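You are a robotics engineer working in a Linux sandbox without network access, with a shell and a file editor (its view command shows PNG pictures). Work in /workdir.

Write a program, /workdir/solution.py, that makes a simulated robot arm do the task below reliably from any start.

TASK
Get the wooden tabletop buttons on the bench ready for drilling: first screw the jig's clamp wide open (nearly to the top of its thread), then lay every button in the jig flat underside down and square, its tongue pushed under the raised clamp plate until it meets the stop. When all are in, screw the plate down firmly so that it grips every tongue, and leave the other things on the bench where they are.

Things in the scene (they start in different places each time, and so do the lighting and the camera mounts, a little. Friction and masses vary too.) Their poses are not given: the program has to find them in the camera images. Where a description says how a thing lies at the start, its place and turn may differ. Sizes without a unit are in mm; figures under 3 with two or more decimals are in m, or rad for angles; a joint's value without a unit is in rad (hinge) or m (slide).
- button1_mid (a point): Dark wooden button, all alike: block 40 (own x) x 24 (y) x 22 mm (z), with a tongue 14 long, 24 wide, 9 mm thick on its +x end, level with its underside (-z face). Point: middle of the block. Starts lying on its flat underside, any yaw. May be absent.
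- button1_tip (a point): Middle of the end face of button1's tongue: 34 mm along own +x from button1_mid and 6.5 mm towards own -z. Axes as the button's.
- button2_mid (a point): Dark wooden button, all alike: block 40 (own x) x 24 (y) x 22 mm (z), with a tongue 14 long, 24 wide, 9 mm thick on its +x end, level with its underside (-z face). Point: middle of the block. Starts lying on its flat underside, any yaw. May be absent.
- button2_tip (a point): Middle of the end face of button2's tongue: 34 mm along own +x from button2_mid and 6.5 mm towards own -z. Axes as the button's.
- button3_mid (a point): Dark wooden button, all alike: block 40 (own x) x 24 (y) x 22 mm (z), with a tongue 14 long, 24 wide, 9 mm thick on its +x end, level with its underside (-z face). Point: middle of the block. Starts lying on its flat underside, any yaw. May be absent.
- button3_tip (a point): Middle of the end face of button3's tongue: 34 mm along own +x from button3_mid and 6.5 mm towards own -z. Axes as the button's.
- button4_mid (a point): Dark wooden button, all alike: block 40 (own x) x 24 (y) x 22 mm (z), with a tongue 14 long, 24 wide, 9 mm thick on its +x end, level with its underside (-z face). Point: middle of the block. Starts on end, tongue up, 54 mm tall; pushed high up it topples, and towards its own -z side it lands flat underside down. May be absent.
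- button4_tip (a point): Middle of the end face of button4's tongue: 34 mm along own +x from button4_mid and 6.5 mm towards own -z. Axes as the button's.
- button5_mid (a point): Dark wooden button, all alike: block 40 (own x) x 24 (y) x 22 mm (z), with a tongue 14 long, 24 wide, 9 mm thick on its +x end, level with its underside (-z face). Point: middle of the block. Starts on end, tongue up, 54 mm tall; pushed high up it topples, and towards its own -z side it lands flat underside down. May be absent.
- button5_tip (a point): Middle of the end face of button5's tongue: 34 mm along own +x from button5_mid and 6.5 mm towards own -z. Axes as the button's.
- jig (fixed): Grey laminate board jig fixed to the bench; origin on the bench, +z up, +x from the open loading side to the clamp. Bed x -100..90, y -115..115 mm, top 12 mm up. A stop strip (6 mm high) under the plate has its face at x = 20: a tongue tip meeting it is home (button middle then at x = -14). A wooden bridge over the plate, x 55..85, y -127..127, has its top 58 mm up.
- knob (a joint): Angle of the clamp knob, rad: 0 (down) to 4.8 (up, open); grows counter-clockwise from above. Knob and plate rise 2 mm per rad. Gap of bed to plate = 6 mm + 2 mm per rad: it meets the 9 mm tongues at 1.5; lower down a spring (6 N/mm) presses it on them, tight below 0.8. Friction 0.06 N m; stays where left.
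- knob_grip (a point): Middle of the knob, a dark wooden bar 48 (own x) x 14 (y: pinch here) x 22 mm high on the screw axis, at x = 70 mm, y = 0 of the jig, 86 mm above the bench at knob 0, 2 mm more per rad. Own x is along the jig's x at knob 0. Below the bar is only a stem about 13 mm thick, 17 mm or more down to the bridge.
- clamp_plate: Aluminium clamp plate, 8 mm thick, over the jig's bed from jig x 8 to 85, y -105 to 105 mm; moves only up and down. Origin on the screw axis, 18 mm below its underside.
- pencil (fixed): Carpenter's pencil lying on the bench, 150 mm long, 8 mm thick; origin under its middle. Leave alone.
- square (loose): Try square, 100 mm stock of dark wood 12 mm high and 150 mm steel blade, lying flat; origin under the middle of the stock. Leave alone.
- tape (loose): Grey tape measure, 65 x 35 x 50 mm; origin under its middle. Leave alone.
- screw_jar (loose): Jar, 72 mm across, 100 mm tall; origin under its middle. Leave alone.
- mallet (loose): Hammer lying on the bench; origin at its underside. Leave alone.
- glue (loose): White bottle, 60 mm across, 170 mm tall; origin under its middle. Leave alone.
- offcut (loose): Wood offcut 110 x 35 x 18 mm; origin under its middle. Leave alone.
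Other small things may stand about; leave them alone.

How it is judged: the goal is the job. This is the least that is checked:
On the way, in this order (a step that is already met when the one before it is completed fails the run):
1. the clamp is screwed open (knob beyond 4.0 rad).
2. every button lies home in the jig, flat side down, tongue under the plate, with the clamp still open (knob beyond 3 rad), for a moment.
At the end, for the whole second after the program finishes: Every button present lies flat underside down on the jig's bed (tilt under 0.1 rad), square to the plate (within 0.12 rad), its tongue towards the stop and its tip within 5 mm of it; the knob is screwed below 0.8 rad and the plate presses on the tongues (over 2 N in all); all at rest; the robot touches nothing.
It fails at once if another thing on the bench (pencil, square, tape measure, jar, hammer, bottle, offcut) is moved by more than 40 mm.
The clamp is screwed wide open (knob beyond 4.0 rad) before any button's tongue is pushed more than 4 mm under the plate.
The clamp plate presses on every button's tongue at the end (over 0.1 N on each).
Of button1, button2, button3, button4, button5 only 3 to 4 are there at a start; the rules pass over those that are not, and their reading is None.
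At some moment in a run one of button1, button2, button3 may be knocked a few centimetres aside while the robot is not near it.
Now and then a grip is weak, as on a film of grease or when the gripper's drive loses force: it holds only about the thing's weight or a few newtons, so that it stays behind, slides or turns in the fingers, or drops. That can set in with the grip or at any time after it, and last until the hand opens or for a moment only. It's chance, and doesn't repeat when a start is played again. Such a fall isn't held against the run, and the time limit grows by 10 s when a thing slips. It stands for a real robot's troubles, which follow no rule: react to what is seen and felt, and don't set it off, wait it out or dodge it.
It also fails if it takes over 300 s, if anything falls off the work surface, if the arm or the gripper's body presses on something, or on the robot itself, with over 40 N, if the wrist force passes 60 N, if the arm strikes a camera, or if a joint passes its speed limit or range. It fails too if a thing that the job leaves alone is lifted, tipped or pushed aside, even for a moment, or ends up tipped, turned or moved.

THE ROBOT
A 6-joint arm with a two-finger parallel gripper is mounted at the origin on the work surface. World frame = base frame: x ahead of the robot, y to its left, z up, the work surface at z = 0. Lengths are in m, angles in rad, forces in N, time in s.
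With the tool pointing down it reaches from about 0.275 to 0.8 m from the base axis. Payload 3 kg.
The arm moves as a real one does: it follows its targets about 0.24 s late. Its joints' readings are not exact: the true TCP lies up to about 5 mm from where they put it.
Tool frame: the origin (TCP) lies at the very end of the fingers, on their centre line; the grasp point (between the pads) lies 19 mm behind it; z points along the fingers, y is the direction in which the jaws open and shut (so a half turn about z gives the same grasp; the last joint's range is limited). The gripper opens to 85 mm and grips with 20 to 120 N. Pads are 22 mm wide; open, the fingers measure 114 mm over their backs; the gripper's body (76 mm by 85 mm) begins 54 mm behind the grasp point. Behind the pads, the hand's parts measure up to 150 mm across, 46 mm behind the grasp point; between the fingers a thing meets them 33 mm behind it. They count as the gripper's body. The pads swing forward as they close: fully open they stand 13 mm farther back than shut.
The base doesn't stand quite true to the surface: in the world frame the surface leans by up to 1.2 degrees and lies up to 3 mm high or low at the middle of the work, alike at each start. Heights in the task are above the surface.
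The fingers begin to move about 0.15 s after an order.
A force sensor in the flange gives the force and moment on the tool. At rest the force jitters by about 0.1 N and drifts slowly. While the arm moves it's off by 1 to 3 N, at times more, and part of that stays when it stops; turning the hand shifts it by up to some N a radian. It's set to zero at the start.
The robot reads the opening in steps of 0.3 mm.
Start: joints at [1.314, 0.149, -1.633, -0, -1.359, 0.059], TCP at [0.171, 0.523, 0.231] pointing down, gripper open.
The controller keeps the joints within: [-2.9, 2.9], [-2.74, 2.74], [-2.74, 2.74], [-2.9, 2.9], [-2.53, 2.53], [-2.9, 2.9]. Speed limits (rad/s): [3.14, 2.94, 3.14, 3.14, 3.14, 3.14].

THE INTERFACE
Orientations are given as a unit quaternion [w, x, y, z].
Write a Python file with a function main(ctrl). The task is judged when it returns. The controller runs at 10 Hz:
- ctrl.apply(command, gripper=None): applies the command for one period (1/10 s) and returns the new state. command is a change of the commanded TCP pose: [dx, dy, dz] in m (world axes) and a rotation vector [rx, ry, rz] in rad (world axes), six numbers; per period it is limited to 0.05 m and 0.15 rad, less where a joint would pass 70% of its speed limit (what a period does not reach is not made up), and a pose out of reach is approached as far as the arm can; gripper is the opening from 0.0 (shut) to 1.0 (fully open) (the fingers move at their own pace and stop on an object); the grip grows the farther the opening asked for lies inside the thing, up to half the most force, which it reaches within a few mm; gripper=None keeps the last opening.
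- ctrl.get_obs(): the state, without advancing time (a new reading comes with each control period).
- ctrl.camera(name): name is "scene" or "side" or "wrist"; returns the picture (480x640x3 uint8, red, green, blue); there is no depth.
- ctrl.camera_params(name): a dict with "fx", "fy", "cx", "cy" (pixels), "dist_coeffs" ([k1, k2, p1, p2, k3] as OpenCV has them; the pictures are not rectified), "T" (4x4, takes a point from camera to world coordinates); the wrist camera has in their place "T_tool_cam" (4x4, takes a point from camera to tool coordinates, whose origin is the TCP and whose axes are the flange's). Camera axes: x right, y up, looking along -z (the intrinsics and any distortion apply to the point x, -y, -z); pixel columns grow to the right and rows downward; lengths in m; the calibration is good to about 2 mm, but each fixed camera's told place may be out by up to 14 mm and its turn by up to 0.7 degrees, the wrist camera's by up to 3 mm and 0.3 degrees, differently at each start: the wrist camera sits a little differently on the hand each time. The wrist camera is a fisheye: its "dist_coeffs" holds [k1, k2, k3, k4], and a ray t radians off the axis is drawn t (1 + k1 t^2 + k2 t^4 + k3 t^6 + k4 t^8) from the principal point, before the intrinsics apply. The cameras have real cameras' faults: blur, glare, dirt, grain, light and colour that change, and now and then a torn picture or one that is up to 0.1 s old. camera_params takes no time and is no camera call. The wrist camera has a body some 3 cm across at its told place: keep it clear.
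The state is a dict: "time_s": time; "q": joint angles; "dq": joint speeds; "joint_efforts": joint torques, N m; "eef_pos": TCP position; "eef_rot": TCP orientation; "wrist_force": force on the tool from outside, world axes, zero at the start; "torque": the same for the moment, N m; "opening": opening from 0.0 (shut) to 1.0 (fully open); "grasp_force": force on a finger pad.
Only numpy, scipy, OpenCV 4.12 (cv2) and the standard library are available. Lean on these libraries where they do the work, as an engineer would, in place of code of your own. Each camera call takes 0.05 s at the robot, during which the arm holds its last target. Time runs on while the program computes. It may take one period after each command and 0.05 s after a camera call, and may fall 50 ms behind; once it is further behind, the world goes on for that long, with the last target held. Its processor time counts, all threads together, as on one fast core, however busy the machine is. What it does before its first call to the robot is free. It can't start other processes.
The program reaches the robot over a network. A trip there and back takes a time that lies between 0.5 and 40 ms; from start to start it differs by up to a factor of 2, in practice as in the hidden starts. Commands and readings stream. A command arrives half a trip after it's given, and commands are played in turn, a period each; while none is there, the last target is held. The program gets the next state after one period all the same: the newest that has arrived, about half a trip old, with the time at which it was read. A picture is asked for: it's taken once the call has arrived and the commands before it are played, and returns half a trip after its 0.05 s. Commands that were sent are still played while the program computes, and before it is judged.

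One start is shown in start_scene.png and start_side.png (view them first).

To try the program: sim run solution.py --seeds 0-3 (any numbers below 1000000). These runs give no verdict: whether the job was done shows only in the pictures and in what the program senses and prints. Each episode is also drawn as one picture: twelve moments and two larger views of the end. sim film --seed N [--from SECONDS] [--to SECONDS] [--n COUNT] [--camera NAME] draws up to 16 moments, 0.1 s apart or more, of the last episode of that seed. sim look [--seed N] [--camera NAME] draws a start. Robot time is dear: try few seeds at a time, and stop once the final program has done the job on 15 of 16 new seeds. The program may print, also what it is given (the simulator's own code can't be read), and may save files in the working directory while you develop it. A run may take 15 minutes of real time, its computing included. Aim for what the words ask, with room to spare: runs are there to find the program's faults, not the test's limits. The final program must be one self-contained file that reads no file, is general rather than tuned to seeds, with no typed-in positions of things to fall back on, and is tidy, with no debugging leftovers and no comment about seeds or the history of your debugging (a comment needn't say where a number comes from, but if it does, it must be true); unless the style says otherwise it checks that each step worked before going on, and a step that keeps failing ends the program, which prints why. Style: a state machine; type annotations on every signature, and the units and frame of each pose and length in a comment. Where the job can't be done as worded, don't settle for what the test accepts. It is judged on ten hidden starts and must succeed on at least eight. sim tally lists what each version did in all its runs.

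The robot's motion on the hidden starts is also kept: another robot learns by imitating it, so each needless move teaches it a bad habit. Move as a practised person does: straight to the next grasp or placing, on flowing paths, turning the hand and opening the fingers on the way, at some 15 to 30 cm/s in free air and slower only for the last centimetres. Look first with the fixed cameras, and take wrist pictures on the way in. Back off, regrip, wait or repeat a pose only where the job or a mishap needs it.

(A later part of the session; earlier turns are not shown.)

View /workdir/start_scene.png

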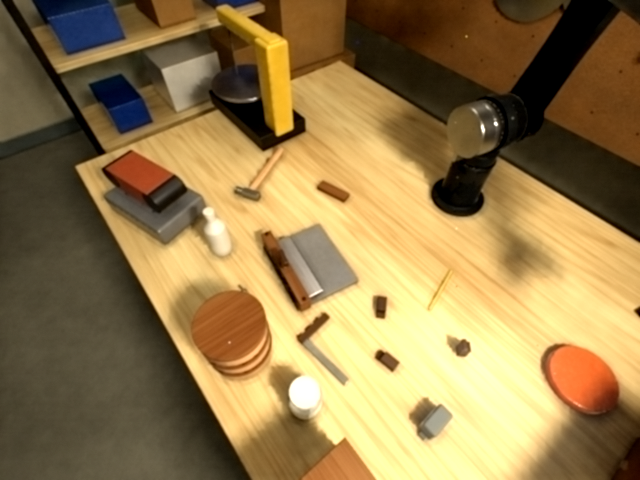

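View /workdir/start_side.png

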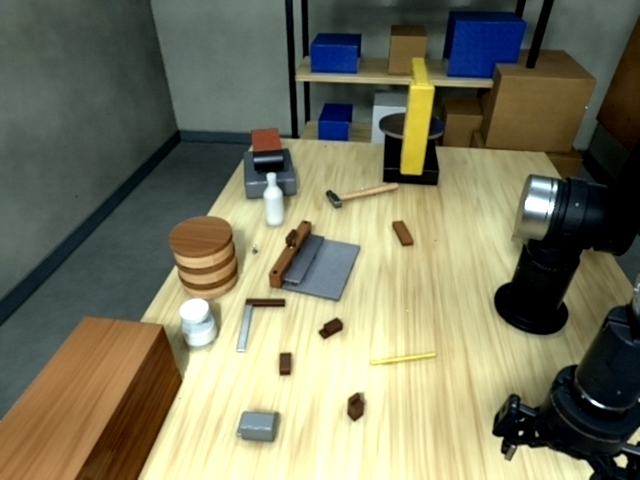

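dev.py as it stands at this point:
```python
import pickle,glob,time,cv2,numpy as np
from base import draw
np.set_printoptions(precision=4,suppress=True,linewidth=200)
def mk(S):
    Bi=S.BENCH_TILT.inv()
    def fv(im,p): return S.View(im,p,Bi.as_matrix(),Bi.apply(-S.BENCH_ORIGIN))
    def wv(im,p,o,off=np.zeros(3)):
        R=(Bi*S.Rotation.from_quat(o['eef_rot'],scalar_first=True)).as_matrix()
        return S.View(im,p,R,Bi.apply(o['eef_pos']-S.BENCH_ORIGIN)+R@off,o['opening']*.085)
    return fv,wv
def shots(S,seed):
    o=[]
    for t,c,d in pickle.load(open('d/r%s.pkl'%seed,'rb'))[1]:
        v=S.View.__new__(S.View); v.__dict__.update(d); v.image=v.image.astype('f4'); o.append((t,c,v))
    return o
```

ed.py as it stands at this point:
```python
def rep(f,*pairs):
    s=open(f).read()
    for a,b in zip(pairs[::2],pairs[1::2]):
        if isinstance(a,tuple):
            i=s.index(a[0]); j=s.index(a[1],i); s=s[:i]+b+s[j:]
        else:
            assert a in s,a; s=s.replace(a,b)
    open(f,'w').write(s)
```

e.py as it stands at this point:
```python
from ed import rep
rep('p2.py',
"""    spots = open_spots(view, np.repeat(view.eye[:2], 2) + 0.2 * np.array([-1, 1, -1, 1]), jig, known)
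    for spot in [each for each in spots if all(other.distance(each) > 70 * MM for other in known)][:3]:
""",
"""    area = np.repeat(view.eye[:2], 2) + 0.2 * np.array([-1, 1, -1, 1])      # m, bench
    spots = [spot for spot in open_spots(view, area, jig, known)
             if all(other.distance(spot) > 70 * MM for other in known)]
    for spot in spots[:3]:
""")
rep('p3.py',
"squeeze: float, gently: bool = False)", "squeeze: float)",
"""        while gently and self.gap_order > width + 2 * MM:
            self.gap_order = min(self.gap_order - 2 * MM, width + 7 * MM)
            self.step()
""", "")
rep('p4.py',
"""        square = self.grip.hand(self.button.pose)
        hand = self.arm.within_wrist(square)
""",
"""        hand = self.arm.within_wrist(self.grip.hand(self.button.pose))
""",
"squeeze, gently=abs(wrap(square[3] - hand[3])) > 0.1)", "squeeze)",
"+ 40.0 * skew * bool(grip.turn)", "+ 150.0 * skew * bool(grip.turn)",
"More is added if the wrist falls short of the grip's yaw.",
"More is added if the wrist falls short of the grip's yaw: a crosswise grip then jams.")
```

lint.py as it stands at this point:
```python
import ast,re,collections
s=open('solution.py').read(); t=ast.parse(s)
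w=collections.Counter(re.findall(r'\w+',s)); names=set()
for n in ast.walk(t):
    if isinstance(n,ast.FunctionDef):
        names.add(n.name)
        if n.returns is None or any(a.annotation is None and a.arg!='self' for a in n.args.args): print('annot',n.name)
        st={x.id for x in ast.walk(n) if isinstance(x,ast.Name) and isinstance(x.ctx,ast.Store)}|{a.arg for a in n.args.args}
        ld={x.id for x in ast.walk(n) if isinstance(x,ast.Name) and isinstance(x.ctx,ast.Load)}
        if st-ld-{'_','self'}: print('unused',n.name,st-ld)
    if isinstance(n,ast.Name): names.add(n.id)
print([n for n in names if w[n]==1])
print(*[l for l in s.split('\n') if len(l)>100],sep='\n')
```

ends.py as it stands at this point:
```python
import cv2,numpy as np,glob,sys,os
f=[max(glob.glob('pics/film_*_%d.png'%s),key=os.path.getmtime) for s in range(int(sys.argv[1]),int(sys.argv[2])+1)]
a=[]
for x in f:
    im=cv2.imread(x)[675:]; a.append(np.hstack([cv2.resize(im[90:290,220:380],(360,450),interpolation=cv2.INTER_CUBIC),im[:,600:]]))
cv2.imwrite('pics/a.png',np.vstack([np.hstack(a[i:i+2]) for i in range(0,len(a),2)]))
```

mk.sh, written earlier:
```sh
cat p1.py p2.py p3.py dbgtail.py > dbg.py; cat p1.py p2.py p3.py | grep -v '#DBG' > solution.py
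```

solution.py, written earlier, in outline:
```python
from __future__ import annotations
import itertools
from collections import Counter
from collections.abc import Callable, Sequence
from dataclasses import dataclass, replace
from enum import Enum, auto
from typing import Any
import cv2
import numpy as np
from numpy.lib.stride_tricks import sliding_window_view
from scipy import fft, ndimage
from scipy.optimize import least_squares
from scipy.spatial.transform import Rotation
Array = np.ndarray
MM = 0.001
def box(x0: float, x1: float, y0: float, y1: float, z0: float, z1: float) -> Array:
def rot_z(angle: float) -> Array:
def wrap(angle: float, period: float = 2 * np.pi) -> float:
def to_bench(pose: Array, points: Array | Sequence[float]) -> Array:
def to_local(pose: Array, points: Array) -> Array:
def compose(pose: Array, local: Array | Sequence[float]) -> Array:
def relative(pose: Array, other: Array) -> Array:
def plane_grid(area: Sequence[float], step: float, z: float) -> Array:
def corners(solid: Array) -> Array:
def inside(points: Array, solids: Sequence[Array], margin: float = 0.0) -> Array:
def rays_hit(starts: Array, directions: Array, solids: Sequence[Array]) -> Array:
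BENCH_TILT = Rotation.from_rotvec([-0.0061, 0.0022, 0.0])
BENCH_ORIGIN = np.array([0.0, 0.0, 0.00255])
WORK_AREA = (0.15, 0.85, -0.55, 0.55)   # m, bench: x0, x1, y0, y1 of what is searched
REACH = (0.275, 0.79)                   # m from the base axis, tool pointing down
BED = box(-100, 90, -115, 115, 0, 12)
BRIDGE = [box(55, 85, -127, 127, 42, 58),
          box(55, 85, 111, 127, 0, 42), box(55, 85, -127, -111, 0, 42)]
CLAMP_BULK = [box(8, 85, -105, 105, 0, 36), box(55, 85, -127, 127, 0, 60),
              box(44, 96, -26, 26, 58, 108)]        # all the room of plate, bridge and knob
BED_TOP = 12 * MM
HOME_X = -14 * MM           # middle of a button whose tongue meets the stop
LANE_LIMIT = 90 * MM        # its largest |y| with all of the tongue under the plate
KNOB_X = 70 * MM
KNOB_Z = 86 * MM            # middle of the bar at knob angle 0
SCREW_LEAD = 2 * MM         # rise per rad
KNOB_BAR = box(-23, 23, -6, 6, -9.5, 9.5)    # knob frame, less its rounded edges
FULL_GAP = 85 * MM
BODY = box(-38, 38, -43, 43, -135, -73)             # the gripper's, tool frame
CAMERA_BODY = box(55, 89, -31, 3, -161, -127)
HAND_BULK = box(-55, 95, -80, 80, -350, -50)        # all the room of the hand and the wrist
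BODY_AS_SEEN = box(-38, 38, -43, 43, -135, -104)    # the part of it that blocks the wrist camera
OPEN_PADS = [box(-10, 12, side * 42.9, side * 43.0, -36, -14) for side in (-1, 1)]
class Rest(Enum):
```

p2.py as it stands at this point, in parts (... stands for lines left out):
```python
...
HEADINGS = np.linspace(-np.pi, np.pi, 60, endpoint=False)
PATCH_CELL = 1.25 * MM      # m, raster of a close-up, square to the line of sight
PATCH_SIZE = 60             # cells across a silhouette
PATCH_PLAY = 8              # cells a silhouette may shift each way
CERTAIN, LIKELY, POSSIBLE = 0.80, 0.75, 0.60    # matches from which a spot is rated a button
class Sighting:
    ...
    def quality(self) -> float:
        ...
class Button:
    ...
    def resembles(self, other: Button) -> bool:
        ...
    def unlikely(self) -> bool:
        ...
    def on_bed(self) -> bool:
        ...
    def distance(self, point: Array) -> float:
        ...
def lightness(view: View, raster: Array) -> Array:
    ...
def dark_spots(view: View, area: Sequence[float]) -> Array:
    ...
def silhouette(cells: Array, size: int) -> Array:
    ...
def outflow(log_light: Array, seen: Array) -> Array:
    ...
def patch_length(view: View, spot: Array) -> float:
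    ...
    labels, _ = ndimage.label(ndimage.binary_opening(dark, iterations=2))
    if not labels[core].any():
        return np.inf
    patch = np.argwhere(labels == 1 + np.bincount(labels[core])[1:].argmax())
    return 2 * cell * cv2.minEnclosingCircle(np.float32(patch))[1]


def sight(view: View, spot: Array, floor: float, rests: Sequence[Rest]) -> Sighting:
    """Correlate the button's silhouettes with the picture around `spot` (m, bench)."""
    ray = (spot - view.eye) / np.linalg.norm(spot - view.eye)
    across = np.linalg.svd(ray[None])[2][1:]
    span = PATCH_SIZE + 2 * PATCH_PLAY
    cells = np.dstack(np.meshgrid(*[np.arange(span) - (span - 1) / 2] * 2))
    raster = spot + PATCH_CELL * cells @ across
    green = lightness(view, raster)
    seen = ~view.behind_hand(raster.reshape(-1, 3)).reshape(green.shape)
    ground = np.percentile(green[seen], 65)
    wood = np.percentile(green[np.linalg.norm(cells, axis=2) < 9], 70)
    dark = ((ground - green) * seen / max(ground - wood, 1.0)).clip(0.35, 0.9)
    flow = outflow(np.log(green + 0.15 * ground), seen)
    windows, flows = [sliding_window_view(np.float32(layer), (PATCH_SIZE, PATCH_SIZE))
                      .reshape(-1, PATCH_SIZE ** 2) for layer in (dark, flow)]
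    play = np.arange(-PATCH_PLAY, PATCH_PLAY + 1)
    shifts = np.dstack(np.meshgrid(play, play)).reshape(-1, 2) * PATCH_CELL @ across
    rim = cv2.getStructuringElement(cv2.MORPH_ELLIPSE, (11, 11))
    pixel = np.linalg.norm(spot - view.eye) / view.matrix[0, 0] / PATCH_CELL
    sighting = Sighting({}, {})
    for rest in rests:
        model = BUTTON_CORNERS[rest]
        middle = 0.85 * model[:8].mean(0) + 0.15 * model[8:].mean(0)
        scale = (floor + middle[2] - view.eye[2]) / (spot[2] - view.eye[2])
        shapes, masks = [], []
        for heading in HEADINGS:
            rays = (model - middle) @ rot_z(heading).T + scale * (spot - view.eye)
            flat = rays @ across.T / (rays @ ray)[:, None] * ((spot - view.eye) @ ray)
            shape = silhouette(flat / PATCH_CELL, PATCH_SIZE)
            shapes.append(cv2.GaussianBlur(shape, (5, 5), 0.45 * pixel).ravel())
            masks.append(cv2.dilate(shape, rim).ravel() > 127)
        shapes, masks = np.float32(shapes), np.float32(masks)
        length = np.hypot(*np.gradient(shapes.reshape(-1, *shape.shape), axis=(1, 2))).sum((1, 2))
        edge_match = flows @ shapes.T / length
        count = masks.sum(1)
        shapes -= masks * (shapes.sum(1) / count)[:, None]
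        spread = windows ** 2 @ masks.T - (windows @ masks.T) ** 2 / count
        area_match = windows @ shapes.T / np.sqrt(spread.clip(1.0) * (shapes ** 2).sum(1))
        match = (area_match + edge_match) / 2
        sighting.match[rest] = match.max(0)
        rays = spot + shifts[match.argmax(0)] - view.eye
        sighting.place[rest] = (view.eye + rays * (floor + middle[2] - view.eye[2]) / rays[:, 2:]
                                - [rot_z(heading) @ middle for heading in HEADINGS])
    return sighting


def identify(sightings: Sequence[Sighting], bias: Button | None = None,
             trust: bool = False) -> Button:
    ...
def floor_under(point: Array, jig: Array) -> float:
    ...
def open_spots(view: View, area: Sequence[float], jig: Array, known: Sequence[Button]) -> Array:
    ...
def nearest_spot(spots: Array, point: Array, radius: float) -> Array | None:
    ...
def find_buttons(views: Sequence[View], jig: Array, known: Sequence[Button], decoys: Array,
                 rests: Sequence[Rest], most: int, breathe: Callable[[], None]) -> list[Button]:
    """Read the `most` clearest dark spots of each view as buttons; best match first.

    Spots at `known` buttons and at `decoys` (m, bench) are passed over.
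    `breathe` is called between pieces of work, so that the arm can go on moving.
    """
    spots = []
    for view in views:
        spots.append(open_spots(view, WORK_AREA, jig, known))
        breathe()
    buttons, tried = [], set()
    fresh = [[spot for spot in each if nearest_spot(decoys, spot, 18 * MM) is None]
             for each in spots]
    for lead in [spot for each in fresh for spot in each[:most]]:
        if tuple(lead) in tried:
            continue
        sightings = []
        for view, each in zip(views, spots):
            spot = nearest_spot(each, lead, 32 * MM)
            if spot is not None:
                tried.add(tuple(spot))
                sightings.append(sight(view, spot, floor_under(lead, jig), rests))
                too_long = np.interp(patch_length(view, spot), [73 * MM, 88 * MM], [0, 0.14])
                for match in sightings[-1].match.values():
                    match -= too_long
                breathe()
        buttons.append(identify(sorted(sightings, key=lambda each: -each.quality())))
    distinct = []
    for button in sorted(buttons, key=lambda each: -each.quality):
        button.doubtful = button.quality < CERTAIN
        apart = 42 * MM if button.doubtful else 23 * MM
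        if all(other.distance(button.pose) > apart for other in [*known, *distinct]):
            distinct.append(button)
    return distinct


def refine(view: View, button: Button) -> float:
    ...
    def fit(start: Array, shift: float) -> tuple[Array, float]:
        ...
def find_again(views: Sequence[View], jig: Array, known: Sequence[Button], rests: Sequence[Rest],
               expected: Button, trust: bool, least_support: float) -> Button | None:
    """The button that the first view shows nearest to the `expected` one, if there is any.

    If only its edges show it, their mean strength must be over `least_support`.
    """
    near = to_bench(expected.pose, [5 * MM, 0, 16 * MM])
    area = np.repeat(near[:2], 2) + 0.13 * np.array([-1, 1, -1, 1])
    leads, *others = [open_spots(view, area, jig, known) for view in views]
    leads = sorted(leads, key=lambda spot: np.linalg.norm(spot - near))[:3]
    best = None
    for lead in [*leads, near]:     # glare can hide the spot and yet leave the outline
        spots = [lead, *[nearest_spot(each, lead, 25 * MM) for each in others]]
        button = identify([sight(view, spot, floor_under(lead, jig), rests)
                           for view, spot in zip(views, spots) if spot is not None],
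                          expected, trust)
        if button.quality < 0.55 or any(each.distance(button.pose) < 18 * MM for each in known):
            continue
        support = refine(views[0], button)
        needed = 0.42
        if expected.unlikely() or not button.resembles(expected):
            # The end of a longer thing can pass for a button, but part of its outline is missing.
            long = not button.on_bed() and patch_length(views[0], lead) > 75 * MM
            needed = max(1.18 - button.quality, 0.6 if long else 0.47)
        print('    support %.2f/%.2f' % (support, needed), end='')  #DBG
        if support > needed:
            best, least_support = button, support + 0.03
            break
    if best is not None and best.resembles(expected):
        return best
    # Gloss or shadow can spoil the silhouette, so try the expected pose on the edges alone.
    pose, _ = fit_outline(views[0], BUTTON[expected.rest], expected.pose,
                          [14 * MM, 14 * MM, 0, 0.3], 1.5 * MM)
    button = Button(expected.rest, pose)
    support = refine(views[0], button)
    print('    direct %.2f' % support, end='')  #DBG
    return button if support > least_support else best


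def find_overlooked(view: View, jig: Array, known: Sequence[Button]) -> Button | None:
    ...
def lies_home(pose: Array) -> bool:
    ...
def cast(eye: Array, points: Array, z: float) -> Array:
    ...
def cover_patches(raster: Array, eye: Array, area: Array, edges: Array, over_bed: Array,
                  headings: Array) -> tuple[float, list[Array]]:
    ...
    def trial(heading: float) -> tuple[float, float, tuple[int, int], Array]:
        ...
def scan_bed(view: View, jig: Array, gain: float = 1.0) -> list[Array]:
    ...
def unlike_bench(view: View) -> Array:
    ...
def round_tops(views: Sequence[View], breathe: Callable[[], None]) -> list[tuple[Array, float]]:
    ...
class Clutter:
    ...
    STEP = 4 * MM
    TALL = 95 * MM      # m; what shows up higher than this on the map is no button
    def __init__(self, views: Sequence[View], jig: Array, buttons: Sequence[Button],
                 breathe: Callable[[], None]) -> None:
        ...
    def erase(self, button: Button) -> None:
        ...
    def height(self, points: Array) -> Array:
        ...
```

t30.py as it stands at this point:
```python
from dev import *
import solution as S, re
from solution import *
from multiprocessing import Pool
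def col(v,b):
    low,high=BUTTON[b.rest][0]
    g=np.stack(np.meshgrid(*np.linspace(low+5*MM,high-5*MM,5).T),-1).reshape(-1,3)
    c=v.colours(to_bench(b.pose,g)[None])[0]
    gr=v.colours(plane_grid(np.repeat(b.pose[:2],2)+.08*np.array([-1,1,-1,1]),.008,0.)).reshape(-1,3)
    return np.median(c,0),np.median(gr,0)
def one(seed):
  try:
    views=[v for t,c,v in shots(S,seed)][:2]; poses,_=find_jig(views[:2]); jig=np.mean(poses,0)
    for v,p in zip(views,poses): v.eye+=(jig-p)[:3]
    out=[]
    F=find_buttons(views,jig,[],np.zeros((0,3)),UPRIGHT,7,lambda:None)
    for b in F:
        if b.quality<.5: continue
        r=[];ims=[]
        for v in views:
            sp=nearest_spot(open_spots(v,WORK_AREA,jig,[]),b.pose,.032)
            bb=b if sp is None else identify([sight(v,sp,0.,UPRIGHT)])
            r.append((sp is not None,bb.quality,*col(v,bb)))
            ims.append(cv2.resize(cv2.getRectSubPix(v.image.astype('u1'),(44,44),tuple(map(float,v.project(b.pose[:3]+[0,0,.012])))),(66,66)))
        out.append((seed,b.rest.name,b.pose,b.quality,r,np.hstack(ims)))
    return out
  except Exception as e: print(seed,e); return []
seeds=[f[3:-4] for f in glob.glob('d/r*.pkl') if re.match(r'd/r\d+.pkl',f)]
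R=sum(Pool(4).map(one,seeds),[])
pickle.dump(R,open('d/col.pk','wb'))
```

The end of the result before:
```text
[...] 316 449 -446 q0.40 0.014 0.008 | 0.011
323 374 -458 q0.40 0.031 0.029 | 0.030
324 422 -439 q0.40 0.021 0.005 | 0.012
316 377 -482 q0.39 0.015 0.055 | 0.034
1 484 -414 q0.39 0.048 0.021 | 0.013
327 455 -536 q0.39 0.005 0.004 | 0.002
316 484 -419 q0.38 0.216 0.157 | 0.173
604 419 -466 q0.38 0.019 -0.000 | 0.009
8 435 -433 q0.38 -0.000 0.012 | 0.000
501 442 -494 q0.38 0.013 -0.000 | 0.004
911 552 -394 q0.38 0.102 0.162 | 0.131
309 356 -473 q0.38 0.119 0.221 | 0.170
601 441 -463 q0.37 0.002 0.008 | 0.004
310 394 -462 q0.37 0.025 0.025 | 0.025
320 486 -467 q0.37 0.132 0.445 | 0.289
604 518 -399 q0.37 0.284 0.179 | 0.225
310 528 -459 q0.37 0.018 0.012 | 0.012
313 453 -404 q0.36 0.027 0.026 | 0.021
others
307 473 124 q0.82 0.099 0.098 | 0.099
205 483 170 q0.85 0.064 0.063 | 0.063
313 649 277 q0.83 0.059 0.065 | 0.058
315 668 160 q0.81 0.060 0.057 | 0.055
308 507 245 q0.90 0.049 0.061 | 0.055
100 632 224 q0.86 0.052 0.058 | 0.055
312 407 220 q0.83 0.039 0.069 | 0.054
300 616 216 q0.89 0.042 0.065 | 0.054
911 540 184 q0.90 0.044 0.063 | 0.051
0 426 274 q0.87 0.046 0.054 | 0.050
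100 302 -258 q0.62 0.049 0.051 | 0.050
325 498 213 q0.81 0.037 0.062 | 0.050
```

```bash
cd /workdir && cat > t36.py <<'EOF'
from dev import *
import solution as S, re
from solution import *
from multiprocessing import Pool
R=pickle.load(open('d/han.pk','rb'))
def hs(v,pose):
    return [fit_outline(v,[box(-11,11,25,215,8,18)],compose(pose,[7*MM,0,0,t]),[25*MM,0,0,.15],6*MM)[1] for t in (0,np.pi)]
def rs(view, pose):
    strip = np.linspace(25 * MM, 205 * MM, 24) + 1j * np.arange(-45, 46, 3)[:, None] * MM
    hd=pose[3]+(np.linspace(-.3,.3,21)+np.array([[-1],[1]])*np.pi/2).ravel()
    fan = np.exp(1j * hd)[:, None, None] * strip
    raster = to_bench(pose,[7*MM,0,12*MM]) + np.stack([fan.real, fan.imag, 0 * fan.real], axis=-1)
    light = np.log(view.colours(raster.reshape(-1, 24, 3)) + 15).reshape(len(hd), -1, 6, 4,3).mean(3)
    slope = (light[:, 3:] - light[:, :-3]).mean(-1)
    s=np.sort(slope,2)
    return s[...,1].max(1)-s[...,-2].min(1)
def one(seed):
    sh=shots(S,seed)
    views=[v for t,c,v in sh][:2]; poses,_=find_jig(views[:2]); jig=np.mean(poses,0)
    for v,p in zip(views,poses): v.eye+=(jig-p)[:3]
    out=[]
    for r in R:
        if r[0]==seed and r[2]>.47:
            w=[v for t,c,v in sh if c=='wrist' and t>6 and np.linalg.norm(v.origin[:2]-r[1][:2])<.06][:1]
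            out.append((seed,r[1],r[2],np.mean([hs(v,r[1]) for v in views],0).max(),np.mean([rs(v,r[1]) for v in views],0).max(),max(hs(w[0],r[1])) if w else 0,rs(w[0],r[1]).max() if w else 0))
    return out
O=sum(Pool(4).map(one,sorted({r[0] for r in R})),[])
fm=lambda r:'%s %.0f %.0f %.2f q%.2f fit %.3f ridge %.3f | w %.3f %.3f'%(r[0],*r[1][:2]*1e3,r[1][3],*r[2:])
isH=lambda r:r[1][1]<-.36 and .49<r[1][0]<.62
print('hammer'); [print(fm(r)) for r in sorted(O,key=lambda r:-r[2]) if isH(r)]
for k in (3,4,5):
  B=sorted([r for r in O if not isH(r) and r[2]>.72],key=lambda r:-r[k])
  print('others',k,np.percentile([r[k] for r in B],[50,75,90])); [print(fm(r)) for r in B[:8]]
EOF
OMP_NUM_THREADS=1 python3 t36.py
```

```text
hammer
911 558 -454 -1.36 q0.80 fit 0.420 ridge 0.386 | w 0.313 0.647
329 566 -400 -1.26 q0.77 fit 0.425 ridge 0.465 | w 0.000 0.000
2 533 -486 -1.26 q0.63 fit 0.516 ridge 0.386 | w 0.000 0.000
308 536 -492 -1.26 q0.59 fit 0.412 ridge 0.254 | w 0.337 0.759
803 564 -491 -1.57 q0.57 fit 0.583 ridge 0.513 | w 0.000 0.000
303 523 -501 -1.36 q0.55 fit 0.522 ridge 0.447 | w 0.000 0.000
408 542 -479 -1.26 q0.54 fit 0.428 ridge 0.545 | w 0.000 0.000
702 513 -520 -1.36 q0.53 fit 0.440 ridge 0.424 | w 0.000 0.000
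308 529 -430 -1.26 q0.52 fit 0.610 ridge 0.593 | w 0.432 0.496
304 557 -478 -1.26 q0.51 fit 0.559 ridge 0.531 | w 0.000 0.000
7 522 -442 -1.36 q0.51 fit 0.458 ridge 0.518 | w 0.000 0.000
320 506 -513 -1.26 q0.50 fit 0.514 ridge 0.460 | w 0.000 0.000
8 522 -377 -1.05 q0.49 fit 0.458 ridge 0.428 | w 0.000 0.000
609 542 -561 -1.47 q0.49 fit 0.393 ridge 0.296 | w 0.000 0.000
6 571 -435 -0.63 q0.48 fit 0.389 ridge 0.146 | w 0.000 0.000
105 495 -490 -1.36 q0.48 fit 0.438 ridge 0.386 | w 0.000 0.000
302 517 -435 0.42 q0.47 fit 0.371 ridge 0.137 | w 0.000 0.000
others 3 [0.3025 0.3449 0.3751]
5 694 9 1.57 q0.88 fit 0.488 ridge 0.095 | w 0.277 0.253
311 578 131 0.84 q0.84 fit 0.465 ridge 0.065 | w 0.000 0.000
106 632 132 -2.83 q0.88 fit 0.442 ridge 0.101 | w 0.245 0.322
312 503 239 -0.21 q0.87 fit 0.436 ridge 0.177 | w 0.000 0.000
317 633 172 -2.93 q0.87 fit 0.430 ridge 0.073 | w 0.000 0.000
107 591 227 0.10 q0.91 fit 0.418 ridge 0.206 | w 0.325 0.119
316 514 31 -0.10 q0.89 fit 0.411 ridge 0.229 | w 0.000 0.000
312 407 220 0.10 q0.83 fit 0.408 ridge 0.212 | w 0.000 0.000
others 4 [0.0645 0.1236 0.1731]
327 416 205 -1.36 q0.88 fit 0.354 ridge 0.533 | w 0.000 0.000
307 473 124 -1.99 q0.82 fit 0.333 ridge 0.480 | w 0.214 0.267
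2 528 38 2.83 q0.88 fit 0.389 ridge 0.397 | w 0.315 0.319
323 674 240 0.42 q0.79 fit 0.375 ridge 0.384 | w 0.277 0.262
106 505 128 -1.78 q0.90 fit 0.340 ridge 0.327 | w 0.321 0.473
11 433 192 -1.47 q0.86 fit 0.355 ridge 0.318 | w 0.366 0.219
702 429 175 1.47 q0.86 fit 0.311 ridge 0.317 | w 0.178 0.138
316 514 31 -0.10 q0.89 fit 0.411 ridge 0.229 | w 0.000 0.000
others 5 [0.1793 0.2386 0.301 ]
328 592 70 -0.94 q0.77 fit 0.301 ridge 0.038 | w 0.533 0.501
328 630 168 -2.20 q0.78 fit 0.292 ridge 0.040 | w 0.442 0.116
328 510 217 1.57 q0.82 fit 0.273 ridge 0.032 | w 0.418 0.031
6 642 221 -1.26 q0.79 fit 0.292 ridge 0.077 | w 0.373 0.363
6 498 87 -0.94 q0.83 fit 0.305 ridge 0.042 | w 0.370 0.269
325 496 89 -1.05 q0.78 fit 0.250 ridge 0.024 | w 0.370 0.184
6 512 214 1.15 q0.88 fit 0.249 ridge 0.064 | w 0.367 0.078
11 433 192 -1.47 q0.86 fit 0.355 ridge 0.318 | w 0.366 0.219
```

```bash
cd /workdir && python3 - <<'EOF'
s=open('t36.py').read()
s=s.replace("def rs(view, pose):","def rs(view, pose,k=0):").replace("return s[...,1].max(1)-s[...,-2].min(1)","return s[...,0].max(1)-s[...,-1].min(1) if k==0 else np.minimum(s[...,0].max(1),-s[...,-1].min(1))").replace("np.mean([hs(v,r[1]) for v in views],0)","np.mean([rs(v,r[1],1) for v in views],0)").replace("max(hs(w[0],r[1]))","rs(w[0],r[1],1).max()").replace("(3,4,5)","(3,4,6)").replace("25 * MM, 205 * MM","20 * MM, 215 * MM")
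open('t37.py','w').write(s)
EOF
OMP_NUM_THREADS=1 python3 t37.py
```

```text
hammer
911 558 -454 -1.36 q0.80 fit 0.078 ridge 0.349 | w 0.238 0.494
329 566 -400 -1.26 q0.77 fit 0.136 ridge 0.436 | w 0.000 0.000
2 533 -486 -1.26 q0.63 fit 0.064 ridge 0.336 | w 0.000 0.000
308 536 -492 -1.26 q0.59 fit 0.006 ridge 0.212 | w 0.316 0.649
803 564 -491 -1.57 q0.57 fit 0.138 ridge 0.330 | w 0.000 0.000
303 523 -501 -1.36 q0.55 fit 0.066 ridge 0.418 | w 0.000 0.000
408 542 -479 -1.26 q0.54 fit 0.029 ridge 0.520 | w 0.000 0.000
702 513 -520 -1.36 q0.53 fit 0.066 ridge 0.386 | w 0.000 0.000
308 529 -430 -1.26 q0.52 fit 0.213 ridge 0.465 | w 0.122 0.312
304 557 -478 -1.26 q0.51 fit 0.168 ridge 0.446 | w 0.000 0.000
7 522 -442 -1.36 q0.51 fit 0.004 ridge 0.456 | w 0.000 0.000
320 506 -513 -1.26 q0.50 fit 0.005 ridge 0.391 | w 0.000 0.000
8 522 -377 -1.05 q0.49 fit 0.009 ridge 0.109 | w 0.000 0.000
609 542 -561 -1.47 q0.49 fit 0.049 ridge 0.213 | w 0.000 0.000
6 571 -435 -0.63 q0.48 fit -0.009 ridge -0.002 | w 0.000 0.000
105 495 -490 -1.36 q0.48 fit 0.040 ridge 0.270 | w 0.000 0.000
302 517 -435 0.42 q0.47 fit -0.010 ridge 0.048 | w 0.000 0.000
others 3 [0.0009 0.0137 0.0352]
312 407 220 0.10 q0.83 fit 0.091 ridge 0.188 | w 0.000 0.000
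4 476 241 2.93 q0.86 fit 0.073 ridge 0.173 | w 0.068 0.138
300 616 216 -2.93 q0.89 fit 0.068 ridge 0.154 | w 0.000 0.000
318 420 134 3.04 q0.88 fit 0.059 ridge 0.154 | w 0.000 0.000
318 553 241 3.04 q0.89 fit 0.058 ridge 0.135 | w 0.000 0.000
312 503 239 -0.21 q0.87 fit 0.057 ridge 0.134 | w 0.000 0.000
8 430 296 0.21 q0.86 fit 0.054 ridge 0.127 | w 0.016 0.069
107 591 227 0.10 q0.91 fit 0.052 ridge 0.120 | w 0.033 0.073
others 4 [0.0114 0.0509 0.097 ]
2 528 38 2.83 q0.88 fit 0.036 ridge 0.251 | w 0.046 0.208
312 407 220 0.10 q0.83 fit 0.091 ridge 0.188 | w 0.000 0.000
4 476 241 2.93 q0.86 fit 0.073 ridge 0.173 | w 0.068 0.138
300 382 238 0.31 q0.84 fit 0.021 ridge 0.164 | w 0.000 0.000
318 420 134 3.04 q0.88 fit 0.059 ridge 0.154 | w 0.000 0.000
300 616 216 -2.93 q0.89 fit 0.068 ridge 0.154 | w 0.000 0.000
305 454 159 0.00 q0.86 fit 0.048 ridge 0.136 | w 0.000 0.000
318 553 241 3.04 q0.89 fit 0.058 ridge 0.135 | w 0.000 0.000
others 6 [0.0126 0.0497 0.0908]
319 357 372 -1.15 q0.81 fit -0.008 ridge 0.002 | w 0.057 0.280
328 592 70 -0.94 q0.77 fit -0.003 ridge 0.006 | w 0.038 0.220
2 528 38 2.83 q0.88 fit 0.036 ridge 0.251 | w 0.046 0.208
307 533 220 -2.72 q0.82 fit 0.009 ridge 0.072 | w 0.002 0.192
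2 465 214 -2.72 q0.85 fit -0.004 ridge -0.002 | w 0.017 0.182
8 484 13 -3.14 q0.82 fit 0.022 ridge 0.079 | w 0.059 0.162
106 632 132 -2.83 q0.88 fit 0.005 ridge 0.048 | w 0.017 0.156
323 674 240 0.42 q0.79 fit 0.015 ridge 0.066 | w 0.075 0.154
```

```bash
cd /workdir && cat > e.py <<'EOF'
from ed import rep
rep('p2.py',
"def sight(view: View,",
'''def handle_contrast(views: Sequence[View], jig: Array, pose: Array) -> float:
    """Contrast of the clearest long ridge running sideways from a button's bench pose (m, rad).

    The hammer's head can pass for a button but for its handle.
    """
    if inside(to_local(jig, pose[:3])[:2], [BED[:, :2]], 50 * MM):      # its edges are as long
        return 0.0
    strip = np.linspace(20 * MM, 215 * MM, 24) + 1j * np.arange(-45, 46, 3)[:, None] * MM
    headings = pose[3] + np.add.outer([-np.pi / 2, np.pi / 2], np.linspace(-0.3, 0.3, 21)).ravel()
    fan = np.vstack(np.multiply.outer(np.exp(1j * headings), strip))
    raster = to_bench(pose, [7 * MM, 0, 12 * MM]) + np.dstack([fan.real, fan.imag, 0 * fan.real])
    contrasts = []
    for view in views:
        light = np.log(view.colours(raster) + 15).reshape(len(headings), len(strip), 6, -1).mean(3)
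        slope = light[:, 3:] - light[:, :-3]        # across the strip, in each of six stretches
        contrasts.append(slope.min(2).max(1) - slope.max(2).min(1))
    return float(np.mean(contrasts, axis=0).max())


def sight(view: View,''',
"""        buttons.append(identify(sorted(sightings, key=lambda each: -each.quality())))
""",
"""        button = identify(sorted(sightings, key=lambda each: -each.quality()))
        if button.quality > POSSIBLE:
            handle = handle_contrast(fixed, jig, button.pose)
            button.quality -= np.interp(handle, [0.2, 0.33], [0, 0.25])
        buttons.append(button)
""",
"    buttons, tried = [], set()\n",
"    buttons, tried = [], set()\n    fixed = [view for view in views if not view.on_wrist]\n",
"""        if support > needed:
            best,""",
"""        if support > needed and (button.quality > LIKELY or lacks_handle(button)):
            best,""",
"return button if support > least_support else best",
"return button if support > least_support and lacks_handle(button) else best",
"""    near = to_bench(expected.pose, [5 * MM, 0, 16 * MM])
""",
"""    def lacks_handle(button: Button) -> bool:
        return handle_contrast(views[:1], jig, button.pose) < 0.38

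    near = to_bench(expected.pose, [5 * MM, 0, 16 * MM])
""")
EOF
python3 e.py; sh mk.sh; python3 lint.py
cat > t38.py <<'EOF'
from dev import *
import solution as N, v900 as O, re
from multiprocessing import Pool
def one(seed):
  res=[]
  for S in (O,N):
    sh=shots(S,seed); views=[v for t,c,v in sh][:2]; poses,_=S.find_jig(views); jig=np.mean(poses,0)
    for v,p in zip(views,poses): v.eye+=(jig-p)[:3]
    F=S.find_buttons(views,jig,[],np.zeros((0,3)),S.UPRIGHT,7,lambda:None)
    if S is O: E=[(b.rest.name,b.pose.copy(),b.quality,b.doubtful) for b in F if b.quality>.58]
    out={'S %.0f %.0f q%.2f'%(*b.pose[:2]*1e3,b.quality) for b in F if b.quality>.6}
    for n,p,q,d in E:
        for t,v in [(t,v) for t,c,v in sh if c=='wrist' and t>6 and np.linalg.norm(v.origin[:2]-p[:2])<.06][:2]:
            b=S.find_again([v],jig,[],S.UPRIGHT,S.Button(S.Rest[n],p.copy(),q,True,d),True,.42)
            out.add('W %.0f %.0f t%.0f %s'%(*p[:2]*1e3,t,b is not None))
    res.append(out)
  return seed,len(res[0]),res[0]-res[1],res[1]-res[0]
seeds=[f[3:-4] for f in glob.glob('d/r*.pkl') if re.match(r'd/r\d+.pkl',f) and f!='d/r3.pkl']
R=Pool(4).map(one,seeds); print(len(R),sum(r[1] for r in R))
for r in R:
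    if r[2] or r[3]: print(r)
EOF
OMP_NUM_THREADS=1 python3 t38.py
```

```text
unused find_buttons {'match'}
['set', 'inspect', 'recover', 'topple', 'stage', 'getattr', 'choose', 'reseat', 'main', 'open_clamp', 'property', 'close_clamp', 'nudge']

59 438
('325', 11, {'S 563 453 q0.70'}, {'S 563 453 q0.69'})
('329', 12, {'S 566 -400 q0.77'}, set())
('2', 10, {'S 528 38 q0.88'}, {'S 528 38 q0.79'})
('308', 5, {'W 536 -492 t7 True'}, {'W 536 -492 t7 False'})
('911', 6, {'W 558 -454 t22 True', 'S 558 -454 q0.80'}, {'W 558 -454 t22 False'})
```

```bash
cd /workdir && sim run solution.py --seeds 911-916 | grep -v drawn; python3 ends.py 911 916
```

View /workdir/pics/a.png

```text
seed 911: ran (56.78 s, 1.51 s of it while the program computed)
  peaks (forces smoothed over 0.04 s; joint_speed as a share of its limit): {'wrist_N': 28.57, 'joint_speed': 0.51}
  printed:
    Done: all buttons lie home and the clamp is tight.
seed 912: ran (61.07 s, 2.06 s of it while the program computed)
  peaks (forces smoothed over 0.04 s; joint_speed as a share of its limit): {'wrist_N': 23.04, 'joint_speed': 0.42}
  printed:
    Done: all buttons lie home and the clamp is tight.
seed 913: ran (63.35 s, 1.67 s of it while the program computed)
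  peaks (forces smoothed over 0.04 s; joint_speed as a share of its limit): {'wrist_N': 28.04, 'joint_speed': 0.42}
  printed:
    Done: all buttons lie home and the clamp is tight.
seed 914: ran (76.73 s, 6.08 s of it while the program computed)
  peaks (forces smoothed over 0.04 s; joint_speed as a share of its limit): {'wrist_N': 29.86, 'joint_speed': 0.42}
  printed:
    A loaded button is not seen to lie home.
    Done: all buttons lie home and the clamp is tight.
seed 915: ran (76.23 s, 2.62 s of it while the program computed)
  peaks (forces smoothed over 0.04 s; joint_speed as a share of its limit): {'wrist_N': 32.44, 'joint_speed': 0.52}
  printed:
    Done: all buttons lie home and the clamp is tight.
seed 916: ran (66.39 s, 3.29 s of it while the program computed)
  peaks (forces smoothed over 0.04 s; joint_speed as a share of its limit): {'wrist_N': 19.68, 'joint_speed': 0.43}
  printed:
    Done: all buttons lie home and the clamp is tight.
6 run
```

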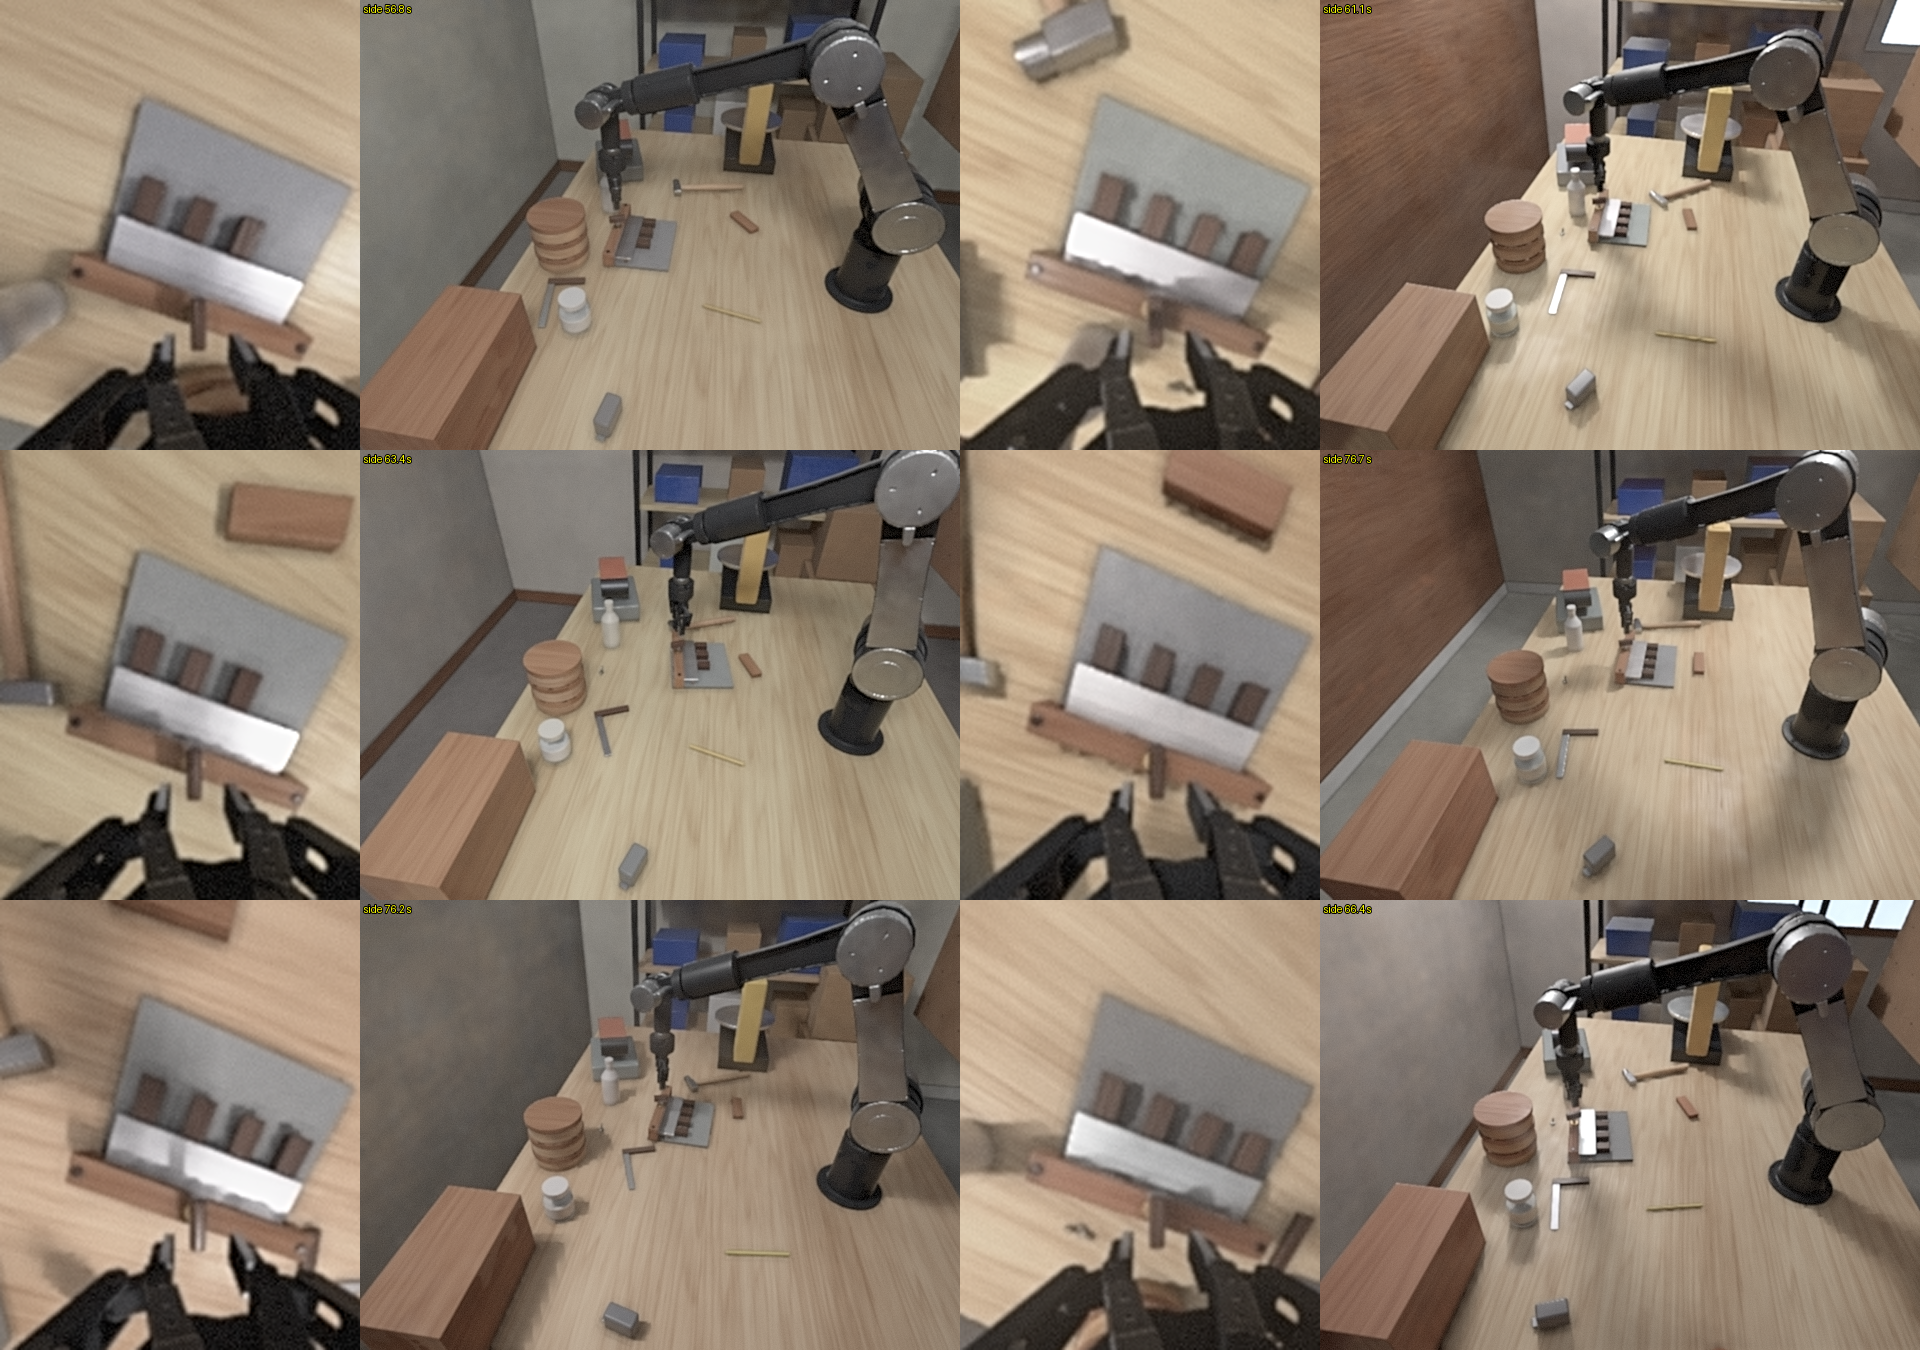

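```bash
cd /workdir && sim run solution.py --seeds 917-922 | grep -v drawn; python3 ends.py 917 922
```

View /workdir/pics/a.png

```text
seed 917: ran (68.58 s, 2.31 s of it while the program computed)
  peaks (forces smoothed over 0.04 s; joint_speed as a share of its limit): {'wrist_N': 29.59, 'joint_speed': 0.45}
  printed:
    Done: all buttons lie home and the clamp is tight.
seed 918: ran (63.33 s, 1.91 s of it while the program computed)
  peaks (forces smoothed over 0.04 s; joint_speed as a share of its limit): {'wrist_N': 21.71, 'joint_speed': 0.53}
  printed:
    Done: all buttons lie home and the clamp is tight.
seed 919: ran (56.05 s, 2.97 s of it while the program computed)
  peaks (forces smoothed over 0.04 s; joint_speed as a share of its limit): {'wrist_N': 21.57, 'joint_speed': 0.52}
  printed:
    Done: all buttons lie home and the clamp is tight.
seed 920: ran (64.53 s, 1.77 s of it while the program computed)
  peaks (forces smoothed over 0.04 s; joint_speed as a share of its limit): {'wrist_N': 21.08, 'joint_speed': 0.42}
  printed:
    Done: all buttons lie home and the clamp is tight.
seed 921: ran (63.79 s, 1.89 s of it while the program computed)
  peaks (forces smoothed over 0.04 s; joint_speed as a share of its limit): {'wrist_N': 31.86, 'joint_speed': 0.44}
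  printed:
    Done: all buttons lie home and the clamp is tight.
seed 922: ran (71.37 s, 2.23 s of it while the program computed)
  peaks (forces smoothed over 0.04 s; joint_speed as a share of its limit): {'wrist_N': 32.53, 'joint_speed': 0.51}
  printed:
    Done: all buttons lie home and the clamp is tight.
6 run
```

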